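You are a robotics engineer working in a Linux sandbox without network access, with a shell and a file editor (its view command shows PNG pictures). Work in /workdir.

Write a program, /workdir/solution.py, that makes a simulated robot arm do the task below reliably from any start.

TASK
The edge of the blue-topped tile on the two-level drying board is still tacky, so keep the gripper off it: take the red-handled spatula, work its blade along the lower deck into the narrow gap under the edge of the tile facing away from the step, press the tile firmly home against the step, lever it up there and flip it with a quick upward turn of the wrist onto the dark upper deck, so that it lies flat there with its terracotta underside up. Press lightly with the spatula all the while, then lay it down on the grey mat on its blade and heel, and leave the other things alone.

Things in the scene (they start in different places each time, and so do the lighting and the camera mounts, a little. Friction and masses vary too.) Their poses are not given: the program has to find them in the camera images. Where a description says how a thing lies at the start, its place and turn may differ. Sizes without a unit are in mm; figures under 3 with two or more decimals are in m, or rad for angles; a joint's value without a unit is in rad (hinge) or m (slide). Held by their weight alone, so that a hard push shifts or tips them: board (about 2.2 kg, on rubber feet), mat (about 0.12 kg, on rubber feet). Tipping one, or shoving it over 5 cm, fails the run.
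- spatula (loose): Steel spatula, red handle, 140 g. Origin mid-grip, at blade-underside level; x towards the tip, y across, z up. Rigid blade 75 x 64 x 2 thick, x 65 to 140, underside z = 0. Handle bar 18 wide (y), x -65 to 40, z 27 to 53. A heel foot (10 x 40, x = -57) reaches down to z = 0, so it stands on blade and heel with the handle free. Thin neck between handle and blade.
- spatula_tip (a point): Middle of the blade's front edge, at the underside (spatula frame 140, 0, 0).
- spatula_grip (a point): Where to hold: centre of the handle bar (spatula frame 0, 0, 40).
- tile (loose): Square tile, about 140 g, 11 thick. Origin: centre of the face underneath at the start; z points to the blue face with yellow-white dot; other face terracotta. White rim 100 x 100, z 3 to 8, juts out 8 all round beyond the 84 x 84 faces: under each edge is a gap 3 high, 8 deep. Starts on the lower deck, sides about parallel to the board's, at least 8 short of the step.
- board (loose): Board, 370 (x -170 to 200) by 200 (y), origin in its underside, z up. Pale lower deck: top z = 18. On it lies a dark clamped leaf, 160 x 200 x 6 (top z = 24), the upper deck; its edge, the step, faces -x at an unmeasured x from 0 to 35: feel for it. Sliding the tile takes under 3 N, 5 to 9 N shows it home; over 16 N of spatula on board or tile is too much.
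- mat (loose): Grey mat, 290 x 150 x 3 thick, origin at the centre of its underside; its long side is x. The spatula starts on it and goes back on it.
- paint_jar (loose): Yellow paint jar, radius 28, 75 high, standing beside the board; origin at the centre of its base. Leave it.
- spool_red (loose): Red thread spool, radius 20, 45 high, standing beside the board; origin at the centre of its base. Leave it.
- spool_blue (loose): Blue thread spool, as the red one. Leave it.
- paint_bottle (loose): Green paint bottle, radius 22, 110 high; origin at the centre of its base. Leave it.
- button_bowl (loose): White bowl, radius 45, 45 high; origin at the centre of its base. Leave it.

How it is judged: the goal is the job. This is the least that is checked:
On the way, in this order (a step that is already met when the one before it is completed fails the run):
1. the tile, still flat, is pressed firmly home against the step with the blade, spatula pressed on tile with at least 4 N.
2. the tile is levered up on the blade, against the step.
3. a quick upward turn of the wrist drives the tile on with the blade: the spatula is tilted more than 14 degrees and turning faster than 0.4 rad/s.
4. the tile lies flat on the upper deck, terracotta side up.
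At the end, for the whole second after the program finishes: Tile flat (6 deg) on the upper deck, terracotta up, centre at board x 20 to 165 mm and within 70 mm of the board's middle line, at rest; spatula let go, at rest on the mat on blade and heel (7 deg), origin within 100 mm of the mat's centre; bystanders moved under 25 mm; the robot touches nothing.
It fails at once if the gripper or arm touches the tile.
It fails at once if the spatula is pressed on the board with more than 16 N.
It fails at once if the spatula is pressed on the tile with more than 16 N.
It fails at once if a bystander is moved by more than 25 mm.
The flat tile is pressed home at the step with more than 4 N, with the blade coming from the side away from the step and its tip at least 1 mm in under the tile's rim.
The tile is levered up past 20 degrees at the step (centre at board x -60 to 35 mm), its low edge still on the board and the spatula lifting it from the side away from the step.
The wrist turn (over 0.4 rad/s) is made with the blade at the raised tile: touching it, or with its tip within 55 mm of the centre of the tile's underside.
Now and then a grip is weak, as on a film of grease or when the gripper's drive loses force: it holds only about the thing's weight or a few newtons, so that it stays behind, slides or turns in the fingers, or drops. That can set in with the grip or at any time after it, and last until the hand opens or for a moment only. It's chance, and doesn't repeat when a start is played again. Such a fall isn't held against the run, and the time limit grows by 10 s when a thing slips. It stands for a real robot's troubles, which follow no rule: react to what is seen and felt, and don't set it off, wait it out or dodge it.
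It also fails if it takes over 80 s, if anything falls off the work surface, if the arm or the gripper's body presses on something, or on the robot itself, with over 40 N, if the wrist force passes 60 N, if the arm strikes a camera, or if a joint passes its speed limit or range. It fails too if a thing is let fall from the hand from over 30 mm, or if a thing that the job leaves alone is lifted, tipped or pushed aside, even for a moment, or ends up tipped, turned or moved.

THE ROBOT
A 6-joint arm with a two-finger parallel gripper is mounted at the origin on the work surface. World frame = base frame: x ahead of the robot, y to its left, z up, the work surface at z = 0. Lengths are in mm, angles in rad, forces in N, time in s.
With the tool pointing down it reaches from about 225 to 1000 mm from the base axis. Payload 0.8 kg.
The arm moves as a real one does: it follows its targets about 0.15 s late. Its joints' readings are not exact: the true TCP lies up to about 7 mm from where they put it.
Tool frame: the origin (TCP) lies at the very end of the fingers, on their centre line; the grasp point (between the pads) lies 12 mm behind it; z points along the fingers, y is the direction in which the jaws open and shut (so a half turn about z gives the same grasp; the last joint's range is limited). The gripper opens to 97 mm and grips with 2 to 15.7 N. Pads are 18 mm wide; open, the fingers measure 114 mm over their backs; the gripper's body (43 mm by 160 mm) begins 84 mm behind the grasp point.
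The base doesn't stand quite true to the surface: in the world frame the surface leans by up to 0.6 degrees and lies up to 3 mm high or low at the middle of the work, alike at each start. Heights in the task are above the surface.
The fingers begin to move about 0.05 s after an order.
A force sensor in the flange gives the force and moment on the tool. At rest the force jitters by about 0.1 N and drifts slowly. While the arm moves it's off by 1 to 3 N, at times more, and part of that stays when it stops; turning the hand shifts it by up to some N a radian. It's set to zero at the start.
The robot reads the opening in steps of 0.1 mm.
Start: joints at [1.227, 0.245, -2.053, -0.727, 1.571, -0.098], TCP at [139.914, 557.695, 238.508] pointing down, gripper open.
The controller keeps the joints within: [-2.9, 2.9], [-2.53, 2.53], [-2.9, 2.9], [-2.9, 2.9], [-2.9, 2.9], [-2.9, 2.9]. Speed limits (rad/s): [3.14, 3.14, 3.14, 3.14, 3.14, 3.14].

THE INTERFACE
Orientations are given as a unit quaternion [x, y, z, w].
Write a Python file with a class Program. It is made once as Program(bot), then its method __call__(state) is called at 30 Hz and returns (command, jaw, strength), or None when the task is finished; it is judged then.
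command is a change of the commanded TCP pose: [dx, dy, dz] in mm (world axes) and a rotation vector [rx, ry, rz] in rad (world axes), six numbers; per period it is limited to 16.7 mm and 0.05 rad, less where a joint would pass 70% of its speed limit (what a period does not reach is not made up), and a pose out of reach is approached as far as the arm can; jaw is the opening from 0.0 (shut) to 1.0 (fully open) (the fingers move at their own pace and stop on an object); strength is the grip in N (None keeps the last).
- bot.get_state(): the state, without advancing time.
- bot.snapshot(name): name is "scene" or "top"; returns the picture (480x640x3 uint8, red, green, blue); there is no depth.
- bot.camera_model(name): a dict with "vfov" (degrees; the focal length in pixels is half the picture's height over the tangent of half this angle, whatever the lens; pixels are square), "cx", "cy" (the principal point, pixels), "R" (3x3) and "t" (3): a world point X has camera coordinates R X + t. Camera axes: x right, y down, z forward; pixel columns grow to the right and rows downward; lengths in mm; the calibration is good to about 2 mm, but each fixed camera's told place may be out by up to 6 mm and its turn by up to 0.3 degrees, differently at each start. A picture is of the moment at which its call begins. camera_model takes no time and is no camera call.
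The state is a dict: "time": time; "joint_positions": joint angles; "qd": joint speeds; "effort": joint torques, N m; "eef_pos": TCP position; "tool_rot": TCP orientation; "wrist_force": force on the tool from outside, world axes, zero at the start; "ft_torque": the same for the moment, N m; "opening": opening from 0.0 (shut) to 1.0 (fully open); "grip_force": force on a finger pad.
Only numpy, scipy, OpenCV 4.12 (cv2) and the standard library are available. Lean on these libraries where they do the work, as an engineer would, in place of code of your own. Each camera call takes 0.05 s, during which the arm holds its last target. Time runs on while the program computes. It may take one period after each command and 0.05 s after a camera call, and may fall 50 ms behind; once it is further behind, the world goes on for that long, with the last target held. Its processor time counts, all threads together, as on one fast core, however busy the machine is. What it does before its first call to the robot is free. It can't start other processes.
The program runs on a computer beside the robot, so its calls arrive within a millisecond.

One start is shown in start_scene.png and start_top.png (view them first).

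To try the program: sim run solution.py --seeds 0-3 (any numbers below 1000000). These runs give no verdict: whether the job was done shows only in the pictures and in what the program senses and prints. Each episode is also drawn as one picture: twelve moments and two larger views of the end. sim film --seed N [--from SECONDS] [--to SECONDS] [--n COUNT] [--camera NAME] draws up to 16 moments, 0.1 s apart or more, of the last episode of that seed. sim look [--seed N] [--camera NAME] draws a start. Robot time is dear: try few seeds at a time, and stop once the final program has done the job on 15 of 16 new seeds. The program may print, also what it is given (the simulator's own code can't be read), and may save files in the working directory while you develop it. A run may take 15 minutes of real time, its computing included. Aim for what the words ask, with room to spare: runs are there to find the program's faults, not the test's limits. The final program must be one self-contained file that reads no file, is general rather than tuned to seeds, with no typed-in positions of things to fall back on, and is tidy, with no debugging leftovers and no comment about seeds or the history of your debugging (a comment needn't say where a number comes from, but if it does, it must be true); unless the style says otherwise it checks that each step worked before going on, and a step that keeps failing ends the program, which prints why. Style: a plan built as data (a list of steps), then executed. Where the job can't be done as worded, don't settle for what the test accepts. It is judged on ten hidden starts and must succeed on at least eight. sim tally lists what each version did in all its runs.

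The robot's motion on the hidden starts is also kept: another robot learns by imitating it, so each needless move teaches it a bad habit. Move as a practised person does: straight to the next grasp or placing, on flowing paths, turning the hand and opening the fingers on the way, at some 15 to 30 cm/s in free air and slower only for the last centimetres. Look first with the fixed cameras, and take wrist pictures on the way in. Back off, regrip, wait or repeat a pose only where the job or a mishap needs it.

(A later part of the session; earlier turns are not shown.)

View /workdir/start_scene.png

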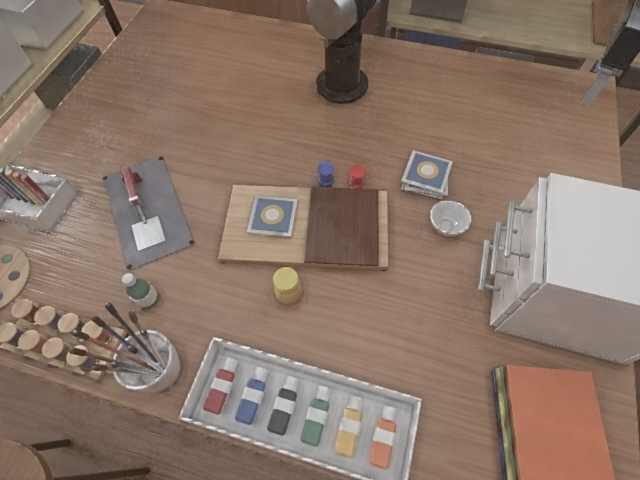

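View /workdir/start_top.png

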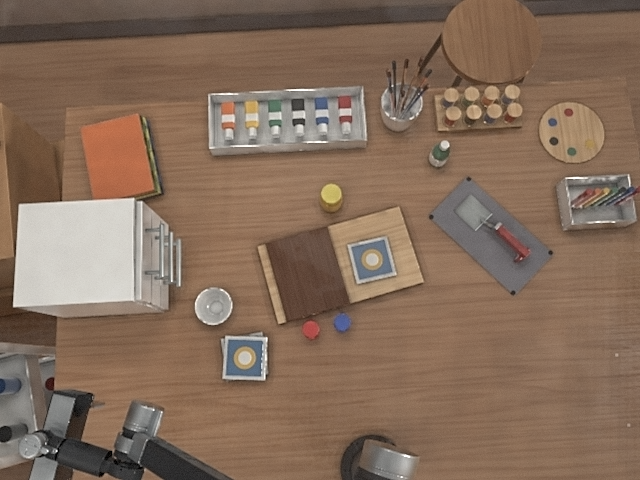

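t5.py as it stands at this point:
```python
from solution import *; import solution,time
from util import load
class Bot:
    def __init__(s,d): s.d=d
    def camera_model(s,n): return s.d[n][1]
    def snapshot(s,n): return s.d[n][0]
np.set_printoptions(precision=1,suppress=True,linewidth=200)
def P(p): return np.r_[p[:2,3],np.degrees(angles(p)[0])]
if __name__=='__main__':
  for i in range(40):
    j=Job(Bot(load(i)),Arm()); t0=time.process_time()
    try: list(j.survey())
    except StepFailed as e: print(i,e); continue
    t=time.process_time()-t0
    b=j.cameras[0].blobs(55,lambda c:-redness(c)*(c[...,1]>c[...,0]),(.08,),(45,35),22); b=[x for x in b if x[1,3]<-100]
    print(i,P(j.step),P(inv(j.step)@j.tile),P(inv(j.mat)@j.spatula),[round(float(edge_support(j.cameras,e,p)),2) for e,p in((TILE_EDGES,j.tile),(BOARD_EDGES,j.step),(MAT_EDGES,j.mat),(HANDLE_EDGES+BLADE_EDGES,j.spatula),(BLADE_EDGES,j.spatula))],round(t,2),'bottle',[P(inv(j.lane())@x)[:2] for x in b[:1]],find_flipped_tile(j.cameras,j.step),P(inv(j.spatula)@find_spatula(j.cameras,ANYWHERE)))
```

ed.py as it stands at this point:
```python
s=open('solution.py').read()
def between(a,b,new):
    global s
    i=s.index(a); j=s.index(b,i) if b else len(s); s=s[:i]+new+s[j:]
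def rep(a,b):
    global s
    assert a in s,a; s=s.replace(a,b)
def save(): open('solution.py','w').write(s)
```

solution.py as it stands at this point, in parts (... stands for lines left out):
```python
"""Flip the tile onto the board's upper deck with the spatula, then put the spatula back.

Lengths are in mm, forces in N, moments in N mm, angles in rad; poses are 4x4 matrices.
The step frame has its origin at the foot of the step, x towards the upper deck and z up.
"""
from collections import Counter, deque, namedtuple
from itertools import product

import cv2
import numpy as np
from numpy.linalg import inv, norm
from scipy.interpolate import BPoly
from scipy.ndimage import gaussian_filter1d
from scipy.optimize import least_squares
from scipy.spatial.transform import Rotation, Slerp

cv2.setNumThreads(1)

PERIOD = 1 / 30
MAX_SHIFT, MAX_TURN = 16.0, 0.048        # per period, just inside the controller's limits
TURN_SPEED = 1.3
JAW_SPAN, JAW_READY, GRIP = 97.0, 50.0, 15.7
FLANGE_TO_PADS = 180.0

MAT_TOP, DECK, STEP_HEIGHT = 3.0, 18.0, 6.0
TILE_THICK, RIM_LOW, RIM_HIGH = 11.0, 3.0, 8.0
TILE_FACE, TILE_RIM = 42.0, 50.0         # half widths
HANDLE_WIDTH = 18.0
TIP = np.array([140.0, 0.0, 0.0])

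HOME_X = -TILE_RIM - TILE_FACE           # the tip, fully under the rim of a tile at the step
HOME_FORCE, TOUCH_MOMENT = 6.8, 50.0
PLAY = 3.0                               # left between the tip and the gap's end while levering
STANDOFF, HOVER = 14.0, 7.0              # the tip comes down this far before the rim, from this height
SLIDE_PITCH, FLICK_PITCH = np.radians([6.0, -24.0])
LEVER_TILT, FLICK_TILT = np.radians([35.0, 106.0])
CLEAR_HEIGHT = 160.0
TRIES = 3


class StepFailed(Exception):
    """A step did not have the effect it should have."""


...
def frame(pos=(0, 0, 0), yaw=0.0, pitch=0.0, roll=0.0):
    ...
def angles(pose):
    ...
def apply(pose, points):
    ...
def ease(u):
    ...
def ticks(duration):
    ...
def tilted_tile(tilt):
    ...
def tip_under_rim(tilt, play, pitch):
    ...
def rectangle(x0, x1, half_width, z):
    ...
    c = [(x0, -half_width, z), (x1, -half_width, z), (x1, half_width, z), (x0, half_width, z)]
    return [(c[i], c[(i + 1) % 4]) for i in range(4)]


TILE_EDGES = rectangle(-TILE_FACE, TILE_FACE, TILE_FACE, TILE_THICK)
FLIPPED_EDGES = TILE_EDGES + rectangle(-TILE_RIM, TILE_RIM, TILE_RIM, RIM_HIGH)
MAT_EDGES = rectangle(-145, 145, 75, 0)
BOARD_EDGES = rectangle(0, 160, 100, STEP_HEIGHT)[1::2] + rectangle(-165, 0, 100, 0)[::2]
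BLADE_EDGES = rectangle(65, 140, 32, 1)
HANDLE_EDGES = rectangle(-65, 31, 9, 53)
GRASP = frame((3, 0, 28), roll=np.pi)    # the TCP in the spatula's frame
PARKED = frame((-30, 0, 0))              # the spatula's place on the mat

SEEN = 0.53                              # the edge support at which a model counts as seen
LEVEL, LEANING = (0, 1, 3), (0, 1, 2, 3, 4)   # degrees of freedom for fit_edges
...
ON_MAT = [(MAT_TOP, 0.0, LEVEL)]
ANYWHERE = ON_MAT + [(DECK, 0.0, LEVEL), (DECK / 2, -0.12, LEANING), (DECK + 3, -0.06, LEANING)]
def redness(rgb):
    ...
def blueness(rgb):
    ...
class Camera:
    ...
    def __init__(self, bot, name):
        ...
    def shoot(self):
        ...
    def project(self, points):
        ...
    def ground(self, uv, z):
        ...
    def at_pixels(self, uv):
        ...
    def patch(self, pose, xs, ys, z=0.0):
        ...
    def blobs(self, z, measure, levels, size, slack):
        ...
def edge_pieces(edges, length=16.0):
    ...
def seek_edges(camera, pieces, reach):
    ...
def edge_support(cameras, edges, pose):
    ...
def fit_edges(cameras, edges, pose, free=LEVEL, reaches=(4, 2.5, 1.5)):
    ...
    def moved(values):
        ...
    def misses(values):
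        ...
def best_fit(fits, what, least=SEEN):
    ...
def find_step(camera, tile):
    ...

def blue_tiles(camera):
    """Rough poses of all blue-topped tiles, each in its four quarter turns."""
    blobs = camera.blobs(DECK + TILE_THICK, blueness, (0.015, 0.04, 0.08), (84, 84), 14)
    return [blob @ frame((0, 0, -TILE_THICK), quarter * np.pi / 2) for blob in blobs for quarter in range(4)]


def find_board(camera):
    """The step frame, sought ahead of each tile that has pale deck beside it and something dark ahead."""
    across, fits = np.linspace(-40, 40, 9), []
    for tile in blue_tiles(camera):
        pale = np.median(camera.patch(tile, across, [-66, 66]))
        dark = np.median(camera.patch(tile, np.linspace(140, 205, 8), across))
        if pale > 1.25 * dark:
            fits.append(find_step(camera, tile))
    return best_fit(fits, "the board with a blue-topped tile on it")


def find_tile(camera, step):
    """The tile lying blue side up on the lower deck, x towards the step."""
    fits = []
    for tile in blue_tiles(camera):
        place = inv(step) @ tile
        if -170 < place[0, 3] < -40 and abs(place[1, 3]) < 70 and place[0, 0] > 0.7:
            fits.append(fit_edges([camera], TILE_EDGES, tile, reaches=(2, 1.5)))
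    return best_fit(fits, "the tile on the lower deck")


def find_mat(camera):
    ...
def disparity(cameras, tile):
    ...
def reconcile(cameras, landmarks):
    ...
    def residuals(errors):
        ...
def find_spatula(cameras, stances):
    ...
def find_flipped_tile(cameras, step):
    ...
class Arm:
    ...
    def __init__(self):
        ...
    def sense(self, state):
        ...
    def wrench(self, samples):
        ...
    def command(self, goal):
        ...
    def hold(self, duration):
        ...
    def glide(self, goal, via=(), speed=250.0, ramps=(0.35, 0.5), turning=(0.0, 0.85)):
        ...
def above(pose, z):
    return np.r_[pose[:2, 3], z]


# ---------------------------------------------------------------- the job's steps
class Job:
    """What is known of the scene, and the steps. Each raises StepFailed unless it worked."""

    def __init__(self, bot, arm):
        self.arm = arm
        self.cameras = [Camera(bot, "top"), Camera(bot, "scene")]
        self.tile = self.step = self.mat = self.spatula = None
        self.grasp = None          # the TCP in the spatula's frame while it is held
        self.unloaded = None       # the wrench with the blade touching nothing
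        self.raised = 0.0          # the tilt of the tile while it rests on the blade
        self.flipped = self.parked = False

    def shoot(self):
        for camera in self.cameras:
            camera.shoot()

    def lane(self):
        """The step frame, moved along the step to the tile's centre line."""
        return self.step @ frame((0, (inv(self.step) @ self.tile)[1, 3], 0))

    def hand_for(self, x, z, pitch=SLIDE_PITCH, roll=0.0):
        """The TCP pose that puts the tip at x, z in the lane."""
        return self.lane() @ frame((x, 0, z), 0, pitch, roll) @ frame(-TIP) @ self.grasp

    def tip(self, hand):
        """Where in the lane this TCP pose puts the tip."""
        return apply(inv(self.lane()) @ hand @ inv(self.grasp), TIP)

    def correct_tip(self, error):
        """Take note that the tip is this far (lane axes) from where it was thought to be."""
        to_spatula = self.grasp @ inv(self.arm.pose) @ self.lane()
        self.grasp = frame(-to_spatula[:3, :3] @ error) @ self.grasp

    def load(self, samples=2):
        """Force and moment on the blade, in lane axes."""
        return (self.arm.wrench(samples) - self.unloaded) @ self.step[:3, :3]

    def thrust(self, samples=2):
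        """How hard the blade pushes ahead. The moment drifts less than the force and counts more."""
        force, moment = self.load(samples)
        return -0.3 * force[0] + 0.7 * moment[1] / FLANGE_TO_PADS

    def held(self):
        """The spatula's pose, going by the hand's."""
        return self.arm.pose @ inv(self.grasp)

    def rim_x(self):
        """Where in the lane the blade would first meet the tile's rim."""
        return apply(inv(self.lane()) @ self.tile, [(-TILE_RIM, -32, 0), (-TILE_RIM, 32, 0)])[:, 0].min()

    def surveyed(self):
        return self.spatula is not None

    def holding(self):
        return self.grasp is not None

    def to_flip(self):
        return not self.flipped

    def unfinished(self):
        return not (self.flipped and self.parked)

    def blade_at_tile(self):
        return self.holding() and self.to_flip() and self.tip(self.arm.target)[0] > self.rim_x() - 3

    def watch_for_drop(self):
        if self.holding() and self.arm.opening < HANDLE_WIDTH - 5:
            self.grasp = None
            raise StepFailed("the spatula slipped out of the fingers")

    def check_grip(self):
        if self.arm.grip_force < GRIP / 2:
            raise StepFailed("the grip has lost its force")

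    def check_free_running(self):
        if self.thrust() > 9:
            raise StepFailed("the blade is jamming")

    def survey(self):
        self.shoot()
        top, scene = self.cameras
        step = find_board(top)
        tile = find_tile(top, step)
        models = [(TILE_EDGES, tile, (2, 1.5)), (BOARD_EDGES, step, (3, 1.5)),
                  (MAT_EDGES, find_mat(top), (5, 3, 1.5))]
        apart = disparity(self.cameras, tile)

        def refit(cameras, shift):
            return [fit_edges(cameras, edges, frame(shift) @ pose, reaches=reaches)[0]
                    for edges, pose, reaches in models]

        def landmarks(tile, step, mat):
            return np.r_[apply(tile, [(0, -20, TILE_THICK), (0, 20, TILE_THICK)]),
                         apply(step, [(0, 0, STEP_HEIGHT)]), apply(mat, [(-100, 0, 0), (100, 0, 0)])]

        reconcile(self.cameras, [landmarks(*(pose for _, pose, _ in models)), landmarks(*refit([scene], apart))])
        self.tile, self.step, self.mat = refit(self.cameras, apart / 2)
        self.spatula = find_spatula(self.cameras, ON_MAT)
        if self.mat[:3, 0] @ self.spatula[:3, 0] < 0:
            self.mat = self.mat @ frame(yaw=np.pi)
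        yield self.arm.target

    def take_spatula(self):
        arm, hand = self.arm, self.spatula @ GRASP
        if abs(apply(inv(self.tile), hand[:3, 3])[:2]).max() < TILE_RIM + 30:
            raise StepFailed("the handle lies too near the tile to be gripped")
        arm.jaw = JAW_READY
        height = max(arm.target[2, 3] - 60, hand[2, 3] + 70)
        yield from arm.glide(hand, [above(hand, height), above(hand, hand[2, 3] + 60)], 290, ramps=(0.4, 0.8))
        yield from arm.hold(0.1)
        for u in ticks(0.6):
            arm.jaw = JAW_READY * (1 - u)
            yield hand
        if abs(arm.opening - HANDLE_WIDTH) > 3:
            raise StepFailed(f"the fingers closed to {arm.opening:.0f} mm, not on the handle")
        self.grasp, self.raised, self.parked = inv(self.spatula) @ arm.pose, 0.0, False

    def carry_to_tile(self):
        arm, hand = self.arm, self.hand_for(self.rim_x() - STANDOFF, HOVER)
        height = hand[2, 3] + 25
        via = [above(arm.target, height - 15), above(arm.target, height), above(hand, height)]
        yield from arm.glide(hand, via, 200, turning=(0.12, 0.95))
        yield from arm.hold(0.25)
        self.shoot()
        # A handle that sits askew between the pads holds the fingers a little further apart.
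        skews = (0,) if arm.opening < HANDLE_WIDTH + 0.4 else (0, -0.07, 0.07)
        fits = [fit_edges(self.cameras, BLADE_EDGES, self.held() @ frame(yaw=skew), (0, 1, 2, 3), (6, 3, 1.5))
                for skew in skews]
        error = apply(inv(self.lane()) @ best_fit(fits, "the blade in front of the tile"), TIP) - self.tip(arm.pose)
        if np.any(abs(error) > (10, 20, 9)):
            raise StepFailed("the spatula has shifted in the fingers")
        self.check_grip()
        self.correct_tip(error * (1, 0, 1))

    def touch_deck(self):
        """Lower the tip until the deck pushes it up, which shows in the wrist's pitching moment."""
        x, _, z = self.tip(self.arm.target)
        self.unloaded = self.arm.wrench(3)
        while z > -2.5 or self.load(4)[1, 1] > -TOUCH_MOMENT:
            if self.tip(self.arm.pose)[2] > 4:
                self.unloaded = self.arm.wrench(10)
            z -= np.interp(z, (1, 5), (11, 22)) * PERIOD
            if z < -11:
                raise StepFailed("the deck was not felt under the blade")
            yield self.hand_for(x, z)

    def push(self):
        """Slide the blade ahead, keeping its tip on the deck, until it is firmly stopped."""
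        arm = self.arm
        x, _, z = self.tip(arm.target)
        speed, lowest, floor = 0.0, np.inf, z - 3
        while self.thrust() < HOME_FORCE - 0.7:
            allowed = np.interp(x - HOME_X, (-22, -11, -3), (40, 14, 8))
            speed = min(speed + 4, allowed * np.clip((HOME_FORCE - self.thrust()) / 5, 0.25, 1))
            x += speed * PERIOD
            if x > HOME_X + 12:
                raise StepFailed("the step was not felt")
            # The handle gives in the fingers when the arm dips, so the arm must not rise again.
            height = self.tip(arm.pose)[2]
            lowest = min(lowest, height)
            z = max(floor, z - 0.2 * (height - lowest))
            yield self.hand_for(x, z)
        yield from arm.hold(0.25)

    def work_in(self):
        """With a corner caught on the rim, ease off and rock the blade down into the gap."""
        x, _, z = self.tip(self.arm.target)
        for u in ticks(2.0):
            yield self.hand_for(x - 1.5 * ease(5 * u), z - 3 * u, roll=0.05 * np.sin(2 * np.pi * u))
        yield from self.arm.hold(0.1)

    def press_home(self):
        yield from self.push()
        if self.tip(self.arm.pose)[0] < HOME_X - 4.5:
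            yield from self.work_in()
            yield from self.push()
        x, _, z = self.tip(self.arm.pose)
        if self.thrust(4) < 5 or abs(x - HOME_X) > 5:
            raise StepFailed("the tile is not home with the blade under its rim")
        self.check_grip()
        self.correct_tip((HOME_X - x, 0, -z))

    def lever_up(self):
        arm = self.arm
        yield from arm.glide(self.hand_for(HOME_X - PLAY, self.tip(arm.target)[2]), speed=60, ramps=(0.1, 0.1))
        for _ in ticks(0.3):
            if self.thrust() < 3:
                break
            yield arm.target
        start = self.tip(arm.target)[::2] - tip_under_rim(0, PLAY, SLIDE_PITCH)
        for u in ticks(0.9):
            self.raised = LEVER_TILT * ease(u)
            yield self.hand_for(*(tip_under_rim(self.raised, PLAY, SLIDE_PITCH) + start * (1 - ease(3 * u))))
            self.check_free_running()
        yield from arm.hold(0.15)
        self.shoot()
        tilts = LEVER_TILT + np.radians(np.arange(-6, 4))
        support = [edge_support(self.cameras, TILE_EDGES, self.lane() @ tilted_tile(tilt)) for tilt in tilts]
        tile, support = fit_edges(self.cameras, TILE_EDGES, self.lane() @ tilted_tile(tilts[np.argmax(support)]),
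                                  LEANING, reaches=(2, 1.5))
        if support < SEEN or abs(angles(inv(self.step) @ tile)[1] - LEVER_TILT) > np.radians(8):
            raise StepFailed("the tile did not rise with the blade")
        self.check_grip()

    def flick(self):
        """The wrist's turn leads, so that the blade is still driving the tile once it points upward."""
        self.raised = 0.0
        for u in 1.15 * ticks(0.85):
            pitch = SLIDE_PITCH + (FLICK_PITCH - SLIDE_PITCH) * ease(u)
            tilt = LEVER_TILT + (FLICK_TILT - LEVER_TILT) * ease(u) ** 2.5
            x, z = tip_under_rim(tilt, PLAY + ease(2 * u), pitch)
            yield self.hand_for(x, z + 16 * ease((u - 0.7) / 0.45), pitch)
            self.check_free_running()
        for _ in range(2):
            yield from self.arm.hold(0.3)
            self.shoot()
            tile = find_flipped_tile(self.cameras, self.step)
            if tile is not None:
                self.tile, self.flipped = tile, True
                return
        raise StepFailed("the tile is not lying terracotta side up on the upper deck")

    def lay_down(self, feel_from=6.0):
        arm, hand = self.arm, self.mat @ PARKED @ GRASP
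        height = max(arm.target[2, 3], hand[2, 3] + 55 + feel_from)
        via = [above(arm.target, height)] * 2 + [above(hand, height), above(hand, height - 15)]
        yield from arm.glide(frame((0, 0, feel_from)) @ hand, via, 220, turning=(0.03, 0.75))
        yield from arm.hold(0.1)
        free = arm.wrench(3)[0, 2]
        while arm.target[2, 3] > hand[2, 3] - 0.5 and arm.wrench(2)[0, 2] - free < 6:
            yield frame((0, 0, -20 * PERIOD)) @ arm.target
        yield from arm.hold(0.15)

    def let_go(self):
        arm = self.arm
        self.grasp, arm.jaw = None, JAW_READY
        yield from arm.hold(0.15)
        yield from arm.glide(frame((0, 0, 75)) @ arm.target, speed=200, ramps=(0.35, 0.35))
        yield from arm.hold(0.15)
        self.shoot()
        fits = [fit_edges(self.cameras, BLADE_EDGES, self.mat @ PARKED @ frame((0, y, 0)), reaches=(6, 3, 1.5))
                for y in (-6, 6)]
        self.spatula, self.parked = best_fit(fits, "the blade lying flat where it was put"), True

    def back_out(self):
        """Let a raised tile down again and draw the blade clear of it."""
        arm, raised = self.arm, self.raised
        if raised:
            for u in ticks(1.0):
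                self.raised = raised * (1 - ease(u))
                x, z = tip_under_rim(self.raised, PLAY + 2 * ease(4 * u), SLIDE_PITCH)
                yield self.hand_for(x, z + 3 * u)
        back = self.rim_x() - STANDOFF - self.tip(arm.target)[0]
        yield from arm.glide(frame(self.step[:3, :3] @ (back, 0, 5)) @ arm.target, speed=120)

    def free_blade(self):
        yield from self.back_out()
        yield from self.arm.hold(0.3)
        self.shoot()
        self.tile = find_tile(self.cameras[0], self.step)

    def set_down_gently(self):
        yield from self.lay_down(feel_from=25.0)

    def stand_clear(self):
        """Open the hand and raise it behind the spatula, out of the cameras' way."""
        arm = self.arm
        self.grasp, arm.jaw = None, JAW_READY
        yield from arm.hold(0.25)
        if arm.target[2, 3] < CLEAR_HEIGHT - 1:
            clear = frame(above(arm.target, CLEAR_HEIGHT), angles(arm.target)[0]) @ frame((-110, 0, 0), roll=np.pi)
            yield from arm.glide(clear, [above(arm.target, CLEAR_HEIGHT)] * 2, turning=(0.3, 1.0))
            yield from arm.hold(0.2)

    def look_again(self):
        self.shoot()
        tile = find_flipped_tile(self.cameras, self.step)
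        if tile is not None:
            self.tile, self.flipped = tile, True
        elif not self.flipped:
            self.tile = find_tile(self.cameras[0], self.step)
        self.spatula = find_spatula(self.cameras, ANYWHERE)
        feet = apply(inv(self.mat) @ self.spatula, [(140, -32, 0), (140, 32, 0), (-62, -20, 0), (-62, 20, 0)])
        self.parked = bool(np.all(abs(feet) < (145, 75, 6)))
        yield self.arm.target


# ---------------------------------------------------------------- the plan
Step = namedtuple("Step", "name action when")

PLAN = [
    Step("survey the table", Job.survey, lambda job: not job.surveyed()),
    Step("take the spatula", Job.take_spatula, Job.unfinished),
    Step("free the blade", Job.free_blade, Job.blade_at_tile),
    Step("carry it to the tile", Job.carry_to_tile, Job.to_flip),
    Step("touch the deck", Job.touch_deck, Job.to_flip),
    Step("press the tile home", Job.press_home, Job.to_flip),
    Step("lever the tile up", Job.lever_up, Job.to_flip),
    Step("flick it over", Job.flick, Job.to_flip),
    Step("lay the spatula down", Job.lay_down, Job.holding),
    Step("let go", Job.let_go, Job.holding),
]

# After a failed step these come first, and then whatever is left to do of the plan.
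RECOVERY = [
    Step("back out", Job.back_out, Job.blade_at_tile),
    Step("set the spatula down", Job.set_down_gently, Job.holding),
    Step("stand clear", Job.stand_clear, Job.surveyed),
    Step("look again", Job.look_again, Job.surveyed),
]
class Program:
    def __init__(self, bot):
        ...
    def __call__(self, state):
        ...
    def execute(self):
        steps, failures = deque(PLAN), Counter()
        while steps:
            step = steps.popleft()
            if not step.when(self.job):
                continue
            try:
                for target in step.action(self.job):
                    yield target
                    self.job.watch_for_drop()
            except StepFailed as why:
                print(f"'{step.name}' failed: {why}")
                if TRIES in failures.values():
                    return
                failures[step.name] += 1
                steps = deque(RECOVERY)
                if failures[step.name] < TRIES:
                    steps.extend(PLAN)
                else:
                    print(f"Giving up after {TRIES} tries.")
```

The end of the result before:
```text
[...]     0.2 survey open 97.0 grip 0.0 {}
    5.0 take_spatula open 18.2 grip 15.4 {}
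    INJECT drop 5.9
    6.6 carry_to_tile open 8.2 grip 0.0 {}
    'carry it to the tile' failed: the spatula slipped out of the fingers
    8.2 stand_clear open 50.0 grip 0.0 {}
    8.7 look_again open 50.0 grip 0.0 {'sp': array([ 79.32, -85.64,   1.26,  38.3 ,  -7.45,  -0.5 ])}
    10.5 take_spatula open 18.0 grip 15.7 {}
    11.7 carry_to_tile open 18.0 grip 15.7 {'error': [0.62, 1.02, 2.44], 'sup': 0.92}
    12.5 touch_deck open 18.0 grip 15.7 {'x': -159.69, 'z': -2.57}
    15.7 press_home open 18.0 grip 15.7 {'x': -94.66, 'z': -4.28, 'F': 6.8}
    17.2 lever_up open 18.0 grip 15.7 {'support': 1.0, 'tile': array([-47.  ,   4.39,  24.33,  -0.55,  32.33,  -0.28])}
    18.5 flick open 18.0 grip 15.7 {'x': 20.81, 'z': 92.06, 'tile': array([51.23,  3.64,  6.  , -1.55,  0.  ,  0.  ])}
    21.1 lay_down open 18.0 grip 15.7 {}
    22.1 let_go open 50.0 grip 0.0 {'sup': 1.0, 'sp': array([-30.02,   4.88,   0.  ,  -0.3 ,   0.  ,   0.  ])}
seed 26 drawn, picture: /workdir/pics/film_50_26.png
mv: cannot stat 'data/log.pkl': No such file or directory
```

```bash
cd /workdir; python3 pl.py data/L30.pkl 16.8 25; python3 - <<'E'
from t5 import *
import pickle
for key in (0,1):
    d=load(6)
    if key: d['top']=(d['top2'],d['top'][1])
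    c=Camera(Bot(d),'top'); c.shoot(); across=np.linspace(-40,40,9)
    for t in blue_tiles(c):
        r=np.median(c.patch(t,across,[-66,66]))/(1+np.median(c.patch(t,np.linspace(140,205,8),across)))
        if r>1.1: p,s=find_step(c,t); print(key,P(t),round(r,2),P(p),round(s,2))
log,pics,info=pickle.load(open('data/L30.pkl','rb')); S=info['step']
L=[l for l in log if 6.6<l['time']<8.7][::2]
print(np.int32([1000*l['ft_torque']@S[:3,1] for l in L])); print(np.array([apply(inv(S)@l['pose']@inv(info['G']),TIP)[2] for l in L]))
E
```

View /workdir/pics/p.png

View /workdir/pics/film_47_6.png

```text
0 [501.2 147.5 -90. ] 1.29 [502.3  44.3 -93.4] 0.76
0 [501.2 147.5   0. ] 1.36 [607.3 142.6  -3.4] 0.61
0 [501.2 147.5  90. ] 1.77 [514.6 248.6  86.5] 0.74
0 [501.2 147.5 180. ] 1.46 [407.8 150.6 176.5] 0.63
0 [501.2 147.5 -90. ] 1.29 [502.3  44.3 -93.4] 0.76
0 [501.2 147.5   0. ] 1.36 [607.3 142.6  -3.4] 0.61
0 [501.2 147.5  90. ] 1.77 [514.6 248.6  86.5] 0.74
0 [501.2 147.5 180. ] 1.46 [407.8 150.6 176.5] 0.63
1 [501.2 148.8   0. ] 1.36 [607.5 142.7  -3.5] 0.58
1 [501.2 148.8  90. ] 1.76 [514.6 248.6  86.5] 0.77
1 [501.2 148.8 180. ] 1.48 [407.9 154.5 176.7] 0.6
1 [501.2 148.8 -90. ] 1.31 [502.4  44.4 -93.4] 0.77
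1 [501.2 147.5 -90. ] 1.31 [502.3  44.4 -93.4] 0.77
1 [501.2 147.5   0. ] 1.35 [607.2 138.6  -3.4] 0.63
1 [501.2 147.5  90. ] 1.76 [514.6 248.5  86.5] 0.77
1 [501.2 147.5 180. ] 1.47 [407.9 154.5 176.6] 0.61
[-87 -91 -98 -80 -78 -68 -79 -82 -78 -82 -69 -81 -92 -83 -88 -73 -87 -83 -87 -80 -73 -77 -87 -85 -92 -76 -89 -76 -89 -93]
[ 10.2   9.9   9.6   9.3   8.6   7.3   5.8   4.3   3.    1.8   0.9   0.1  -0.6  -1.3  -2.   -2.8  -3.5  -4.2  -5.   -5.7  -6.5  -7.2  -7.9  -8.7  -9.4 -10.1 -10.8 -10.9 -10.9  -7.9]
```

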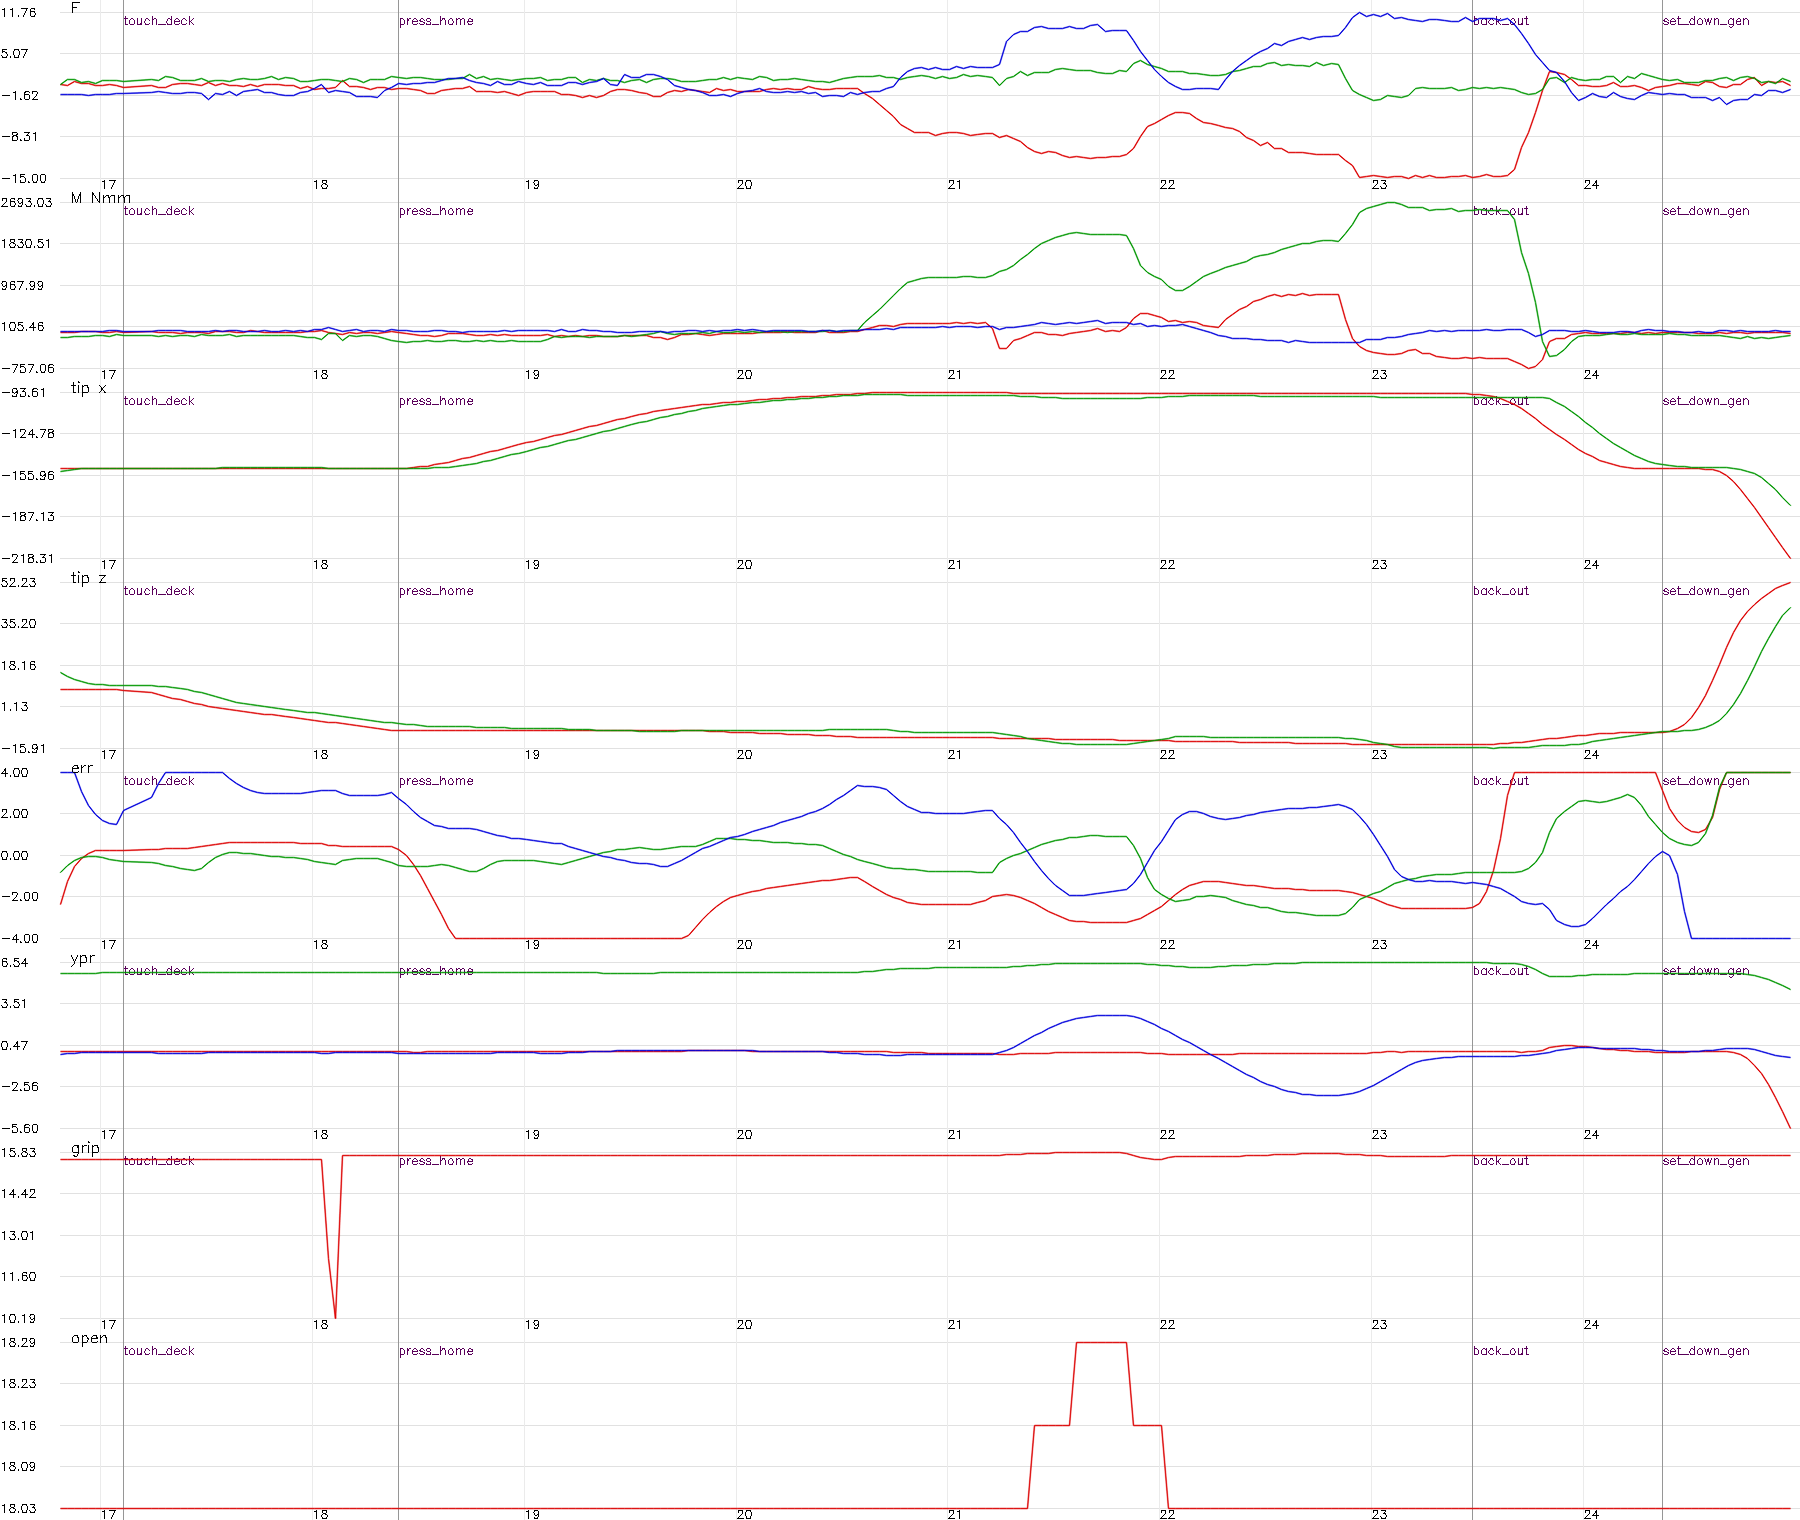

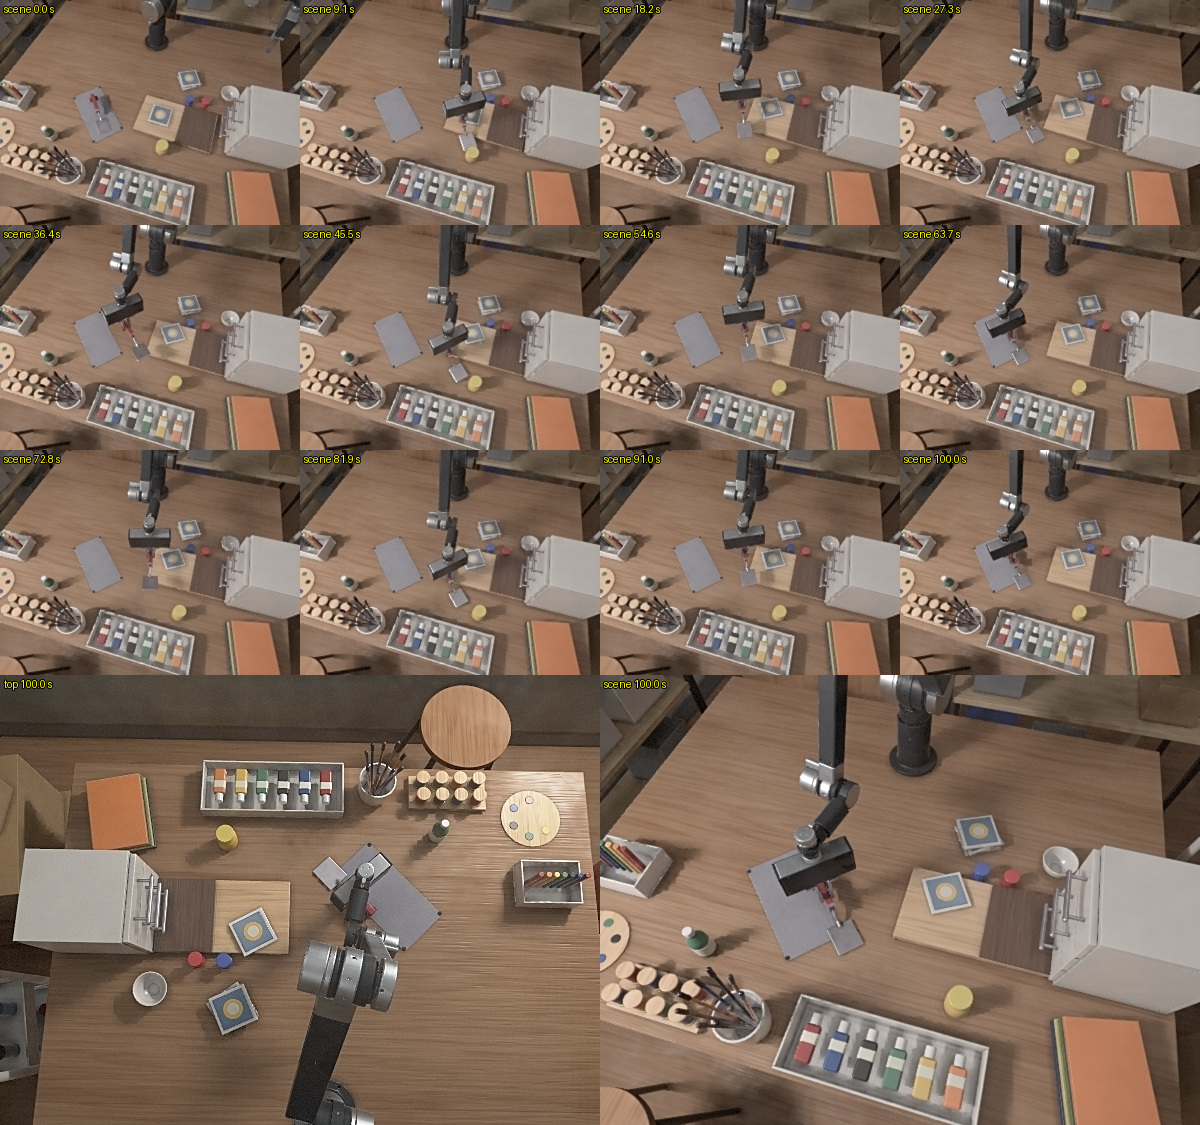

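```bash
cd /workdir; python3 - <<'E'
from ed import *
rep("STEP_HEIGHT)[1::2] + rectangle(-165","STEP_HEIGHT) + rectangle(-165")
between("def find_board(","def find_tile(",'''def board_candidates(camera):
    """Step frames ahead of the blue tiles, scored by the board's outline and by how dark the leaf is."""
    for tile in blue_tiles(camera):
        pale = np.median(camera.patch(tile, np.linspace(-40, 40, 9), [-66, 66]).mean(2))
        dark = np.percentile(camera.patch(tile, np.linspace(135, 205, 8), np.linspace(-60, 60, 13)).mean(2), 75)
        if dark < 0.8 * pale:
            step, support = find_step(camera, tile)
            yield step, support * np.interp(dark / pale, (0.6, 0.8), (1.0, 0.6))


def find_board(camera):
    return best_fit(list(board_candidates(camera)), "the board with a blue-topped tile on it")


''')
rep('''        self.raised = 0.0          # the tilt of the tile while it rests on the blade
''','''        self.pitch = SLIDE_PITCH   # of the blade at the tile
        self.rolls = deque(ROLLS)  # the first is in use
        self.raised = 0.0          # the tilt of the tile while it rests on the blade
''')
between("    def hand_for(","    def tip(",'''    def hand_for(self, x, z):
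        """The TCP pose that puts the tip at x, z in the lane."""
        return self.lane() @ frame((x, 0, z), 0, self.pitch, self.rolls[0]) @ frame(-TIP) @ self.grasp

''')
rep('''    def load(self''','''    def settle_tip(self):
        """Take note that the tip is on the deck: the handle has turned between the pads to let it be."""
        pads = frame(apply(self.grasp, (0, 0, -PAD_DEPTH)))
        turn = self.tip(self.arm.pose)[2] / (TIP[0] - pads[0, 3])
        self.grasp = pads @ frame(pitch=-turn) @ inv(pads) @ self.grasp
        self.pitch += turn

    def load(self''')
rep("FLANGE_TO_PADS = 180.0","PAD_DEPTH, FLANGE_TO_PADS = 12.0, 180.0")
rep('''        return self.holding() and self.to_flip() and self.tip(self.arm.target)[0] > self.rim_x() - 3
''','''        if self.flipped or not self.holding():
            return False
        x, y, _ = self.tip(self.arm.target)
        return self.rim_x() - 3 < x < 40 and abs(y) < TILE_RIM + 32
''')
rep('''        yield from arm.glide(hand, [above(hand, height), above(hand, hand[2, 3] + 60)], 290, ramps=(0.4, 0.8))
''','''        astride = norm(hand[:3, 3] - arm.target[:3, 3]) < 20
        via = [] if astride else [above(hand, height), above(hand, hand[2, 3] + 60)]
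        yield from arm.glide(hand, via, 290, ramps=(0.4, 0.8))
''')
rep('''        self.grasp, self.raised, self.parked = inv(self.spatula) @ arm.pose, 0.0, False
''','''        self.grasp, self.parked = inv(self.spatula) @ arm.pose, False
        self.pitch, self.raised = SLIDE_PITCH, 0.0
''')
rep("height = hand[2, 3] + 25","height = hand[2, 3] + 32")
rep("if z < -11:","if z < -9.5:")
between("    def push(self)","    def lever_up",'''    def press_home(self):
        """Slide the blade ahead, keeping its tip on the deck, until it is firmly stopped."""
        arm = self.arm
        x, _, z = self.tip(arm.target)
        speed, lowest, floor = 0.0, np.inf, np.clip(-7.0, z - 2.5, z)
        while self.thrust() < HOME_FORCE - 0.7:
            allowed = np.interp(x - HOME_X, (-24, -13, -5), (40, 14, 8))
            speed = min(speed + 4, allowed * np.clip((HOME_FORCE - self.thrust()) / 5, 0.25, 1))
            x += speed * PERIOD
            if x > HOME_X + 12:
                raise StepFailed("the step was not felt")
            # The handle gives in the fingers when the arm dips, so the arm must not rise again.
            height = self.tip(arm.pose)[2]
            lowest = min(lowest, height)
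            z = max(floor, z - 0.2 * (height - lowest))
            yield self.hand_for(x, z)
        yield from arm.hold(0.25)
        self.settle_tip()
        short = HOME_X - self.tip(arm.pose)[0]
        if short > 5:
            self.rolls.rotate()
            raise StepFailed("the blade caught on the tile's rim")
        if short < -5 or self.thrust(4) < 5:
            raise StepFailed("the spatula gave way in the fingers")
        self.check_grip()
        self.correct_tip((short, 0, 0))

''')
rep("PLAY, SLIDE_PITCH)","PLAY, self.pitch)"); rep("ease(4 * u), SLIDE_PITCH)","ease(4 * u), self.pitch)")
rep('''        if support < SEEN or abs(angles(inv(self.step) @ tile)[1] - LEVER_TILT) > np.radians(8):
''','''        high_edge = (-TILE_FACE, 0, TILE_THICK)
        sag = (apply(self.lane() @ tilted_tile(LEVER_TILT), high_edge) - apply(tile, high_edge))[2]
        if support < SEEN or abs(sag) > 8:
''')
rep('''        tilts = LEVER_TILT + np.radians(np.arange(-6, 4))
        support = [edge_support(self.cameras, TILE_EDGES, self.lane() @ tilted_tile(tilt)) for tilt in tilts]
        tile, support = fit_edges(self.cameras, TILE_EDGES, self.lane() @ tilted_tile(tilts[np.argmax(support)]),
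                                  LEANING, reaches=(2, 1.5))
''','''        guess = max((self.lane() @ tilted_tile(tilt) for tilt in np.linspace(0, 1.1 * LEVER_TILT, 17)),
                    key=lambda pose: edge_support(self.cameras, TILE_EDGES, pose))
        tile, support = fit_edges(self.cameras, TILE_EDGES, guess, LEANING, reaches=(2, 1.5))
''')
rep('''        self.raised = 0.0
        for u in 1.15''','''        start, self.raised = self.pitch, 0.0
        for u in 1.15''')
rep("pitch = SLIDE_PITCH + (FLICK_PITCH - SLIDE_PITCH)","self.pitch = start + (FLICK_PITCH - start)")
rep("ease(2 * u), pitch)","ease(2 * u), self.pitch)"); rep("/ 0.45), pitch)","/ 0.45))")
rep("[6.0, -24.0]","[6.5, -25.0]")
rep("CLEAR_HEIGHT = 160.0\nTRIES = 3","ROLLS = np.radians([0.0, 1.0, -1.0])     # tried in turn if a corner of the blade catches on the rim\nCLEAR_HEIGHT = 160.0\nMAX_FAILURES = 6")
rep("Counter, deque","deque")
between("    def let_go(","    def back_out",'''    def check_parked(self):
        self.shoot()
        fits = [fit_edges(self.cameras, BLADE_EDGES, self.mat @ PARKED @ frame((0, y, 0)), reaches=(6, 3, 1.5))
                for y in (-6, 6)]
        self.spatula, self.parked = best_fit(fits, "the blade lying flat where it was put"), True

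    def release(self, wait):
        self.grasp, self.arm.jaw = None, JAW_READY
        yield from self.arm.hold(wait)

    def let_go(self):
        yield from self.release(0.15)
        yield from self.arm.glide(frame((0, 0, 75)) @ self.arm.target, speed=200, ramps=(0.35, 0.35))
        yield from self.arm.hold(0.15)
        self.check_parked()

''')
rep('''feel_from=25.0)
''','''feel_from=25.0)
        yield from self.release(0.4)
        self.check_parked()
''')
rep('''        self.grasp, arm.jaw = None, JAW_READY
        yield from arm.hold(0.25)
''','''        yield from self.release(0.25)
''')
between("        self.spatula = find_spatula(self.cameras, ANYWHERE)","        yield self.arm.target",'''        if not self.parked:
            self.spatula = find_spatula(self.cameras, ANYWHERE)
            feet = apply(inv(self.mat) @ self.spatula, [(140, -32, 0), (140, 32, 0), (-62, -20, 0), (-62, 20, 0)])
            self.parked = bool(np.all(abs(feet) < (145, 75, 6)))
''')
rep("Job.stand_clear, Job.surveyed","Job.stand_clear, lambda job: job.surveyed() and not job.parked")
rep("deque(PLAN), Counter()","deque(PLAN), 0")
between("                if TRIES in",None,'''                self.job.parked = False
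                failures += 1
                if failures < MAX_FAILURES:
                    steps = deque(RECOVERY + PLAN)
                elif failures == MAX_FAILURES:
                    print(f"Giving up after {failures} failures.")
                    steps = deque(RECOVERY)
                else:
                    return
''')
save()
E
cat > t7.py <<'E'
from t5 import *
import glob
for i in range(len(glob.glob('data/s*.pkl'))):
  o=[]
  for key in (0,1):
    d=load(i)
    if key: d['top']=(d['top2'],d['top'][1])
    j=Job(Bot(d),Arm()); list(j.survey()); c=list(board_candidates(j.cameras[0]))
    good=lambda p:70<P(p)[2]<110 and p[0,3]>400
    o+=[good(j.step),max(s for p,s in c if good(p)),max([s for p,s in c if not good(p)],default=0),edge_support(j.cameras,HANDLE_EDGES+BLADE_EDGES,j.spatula),P(j.spatula)[2]]
  print(i,*['%.2f'%v for v in o])
E
OMP_NUM_THREADS=1 python3 t7.py
```

```text
0 1.00 0.96 0.43 0.93 68.98 1.00 0.96 0.43 0.92 69.09
1 1.00 0.88 0.47 0.91 46.21 1.00 0.88 0.45 0.90 46.15
2 1.00 0.93 0.45 0.90 58.92 1.00 0.92 0.46 0.90 58.95
3 1.00 0.91 0.36 0.92 49.11 1.00 0.92 0.37 0.92 49.03
4 1.00 0.97 0.28 0.95 33.42 1.00 0.98 0.00 0.96 33.46
5 1.00 0.90 0.43 0.88 55.99 1.00 0.93 0.43 0.91 55.92
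6 1.00 0.79 0.42 0.81 37.25 1.00 0.78 0.41 0.69 38.48
7 1.00 0.95 0.28 0.88 64.63 1.00 0.95 0.30 0.91 64.61
8 1.00 0.99 0.49 0.99 58.86 1.00 0.99 0.47 0.99 58.86
9 1.00 0.91 0.00 0.91 41.00 1.00 0.91 0.00 0.90 41.14
10 1.00 0.99 0.41 0.91 53.41 1.00 0.99 0.41 0.90 53.48
11 1.00 0.90 0.44 0.95 65.97 1.00 0.91 0.43 0.93 65.94
12 1.00 0.91 0.00 0.92 37.86 1.00 0.89 0.00 0.90 37.93
13 1.00 0.83 0.27 0.90 43.16 1.00 0.83 0.28 0.90 43.22
14 1.00 0.97 0.36 0.87 74.12 1.00 0.98 0.36 0.85 74.09
15 1.00 0.92 0.00 0.97 50.50 1.00 0.90 0.00 0.94 50.93
16 1.00 0.90 0.47 0.84 49.20 1.00 0.91 0.46 0.84 49.21
17 1.00 0.95 0.40 0.98 39.96 1.00 0.95 0.39 0.94 40.22
18 1.00 0.68 0.09 0.89 53.42 1.00 0.65 0.00 0.90 53.35
19 1.00 0.99 0.00 0.98 42.42 1.00 0.99 0.00 0.95 42.31
20 1.00 0.97 0.42 0.99 51.24 1.00 0.99 0.41 0.99 51.22
21 1.00 0.99 0.33 0.84 58.82 1.00 0.99 0.00 0.82 58.84
22 1.00 0.97 0.58 0.89 56.95 1.00 0.96 0.55 0.87 56.99
23 1.00 0.99 0.29 0.96 44.39 1.00 0.99 0.26 0.91 44.63
24 1.00 0.95 0.39 0.87 60.64 1.00 0.95 0.38 0.87 60.69
25 1.00 0.92 0.44 0.96 40.38 1.00 0.92 0.44 0.93 40.30
26 1.00 0.93 0.44 0.94 68.16 1.00 0.93 0.43 0.95 68.21
27 1.00 0.80 0.34 0.85 67.27 1.00 0.80 0.36 0.87 67.35
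28 1.00 0.96 0.34 0.87 59.00 1.00 0.96 0.31 0.87 59.01
29 1.00 0.97 0.42 0.98 76.43 1.00 0.97 0.41 0.98 76.44
30 1.00 0.98 0.44 0.84 68.96 1.00 0.96 0.45 0.88 69.00
31 1.00 0.91 0.00 0.92 56.82 1.00 0.92 0.00 0.92 56.78
32 1.00 0.99 0.00 0.98 59.39 1.00 1.00 0.00 0.98 59.33
33 1.00 0.93 0.00 0.88 56.90 1.00 0.94 0.00 0.88 56.92
34 1.00 0.87 0.34 0.85 72.73 1.00 0.86 0.37 0.83 72.82
35 1.00 0.89 0.00 0.96 36.97 1.00 0.92 0.00 0.96 37.03
36 1.00 0.92 0.24 0.98 45.12 1.00 0.91 0.25 0.98 45.17
37 1.00 0.96 0.32 0.90 37.44 1.00 0.93 0.33 0.90 37.51
38 1.00 0.92 0.00 0.83 60.31 1.00 0.94 0.38 0.86 60.28
39 1.00 0.99 0.27 0.98 42.98 1.00 0.99 0.28 0.95 43.03
```

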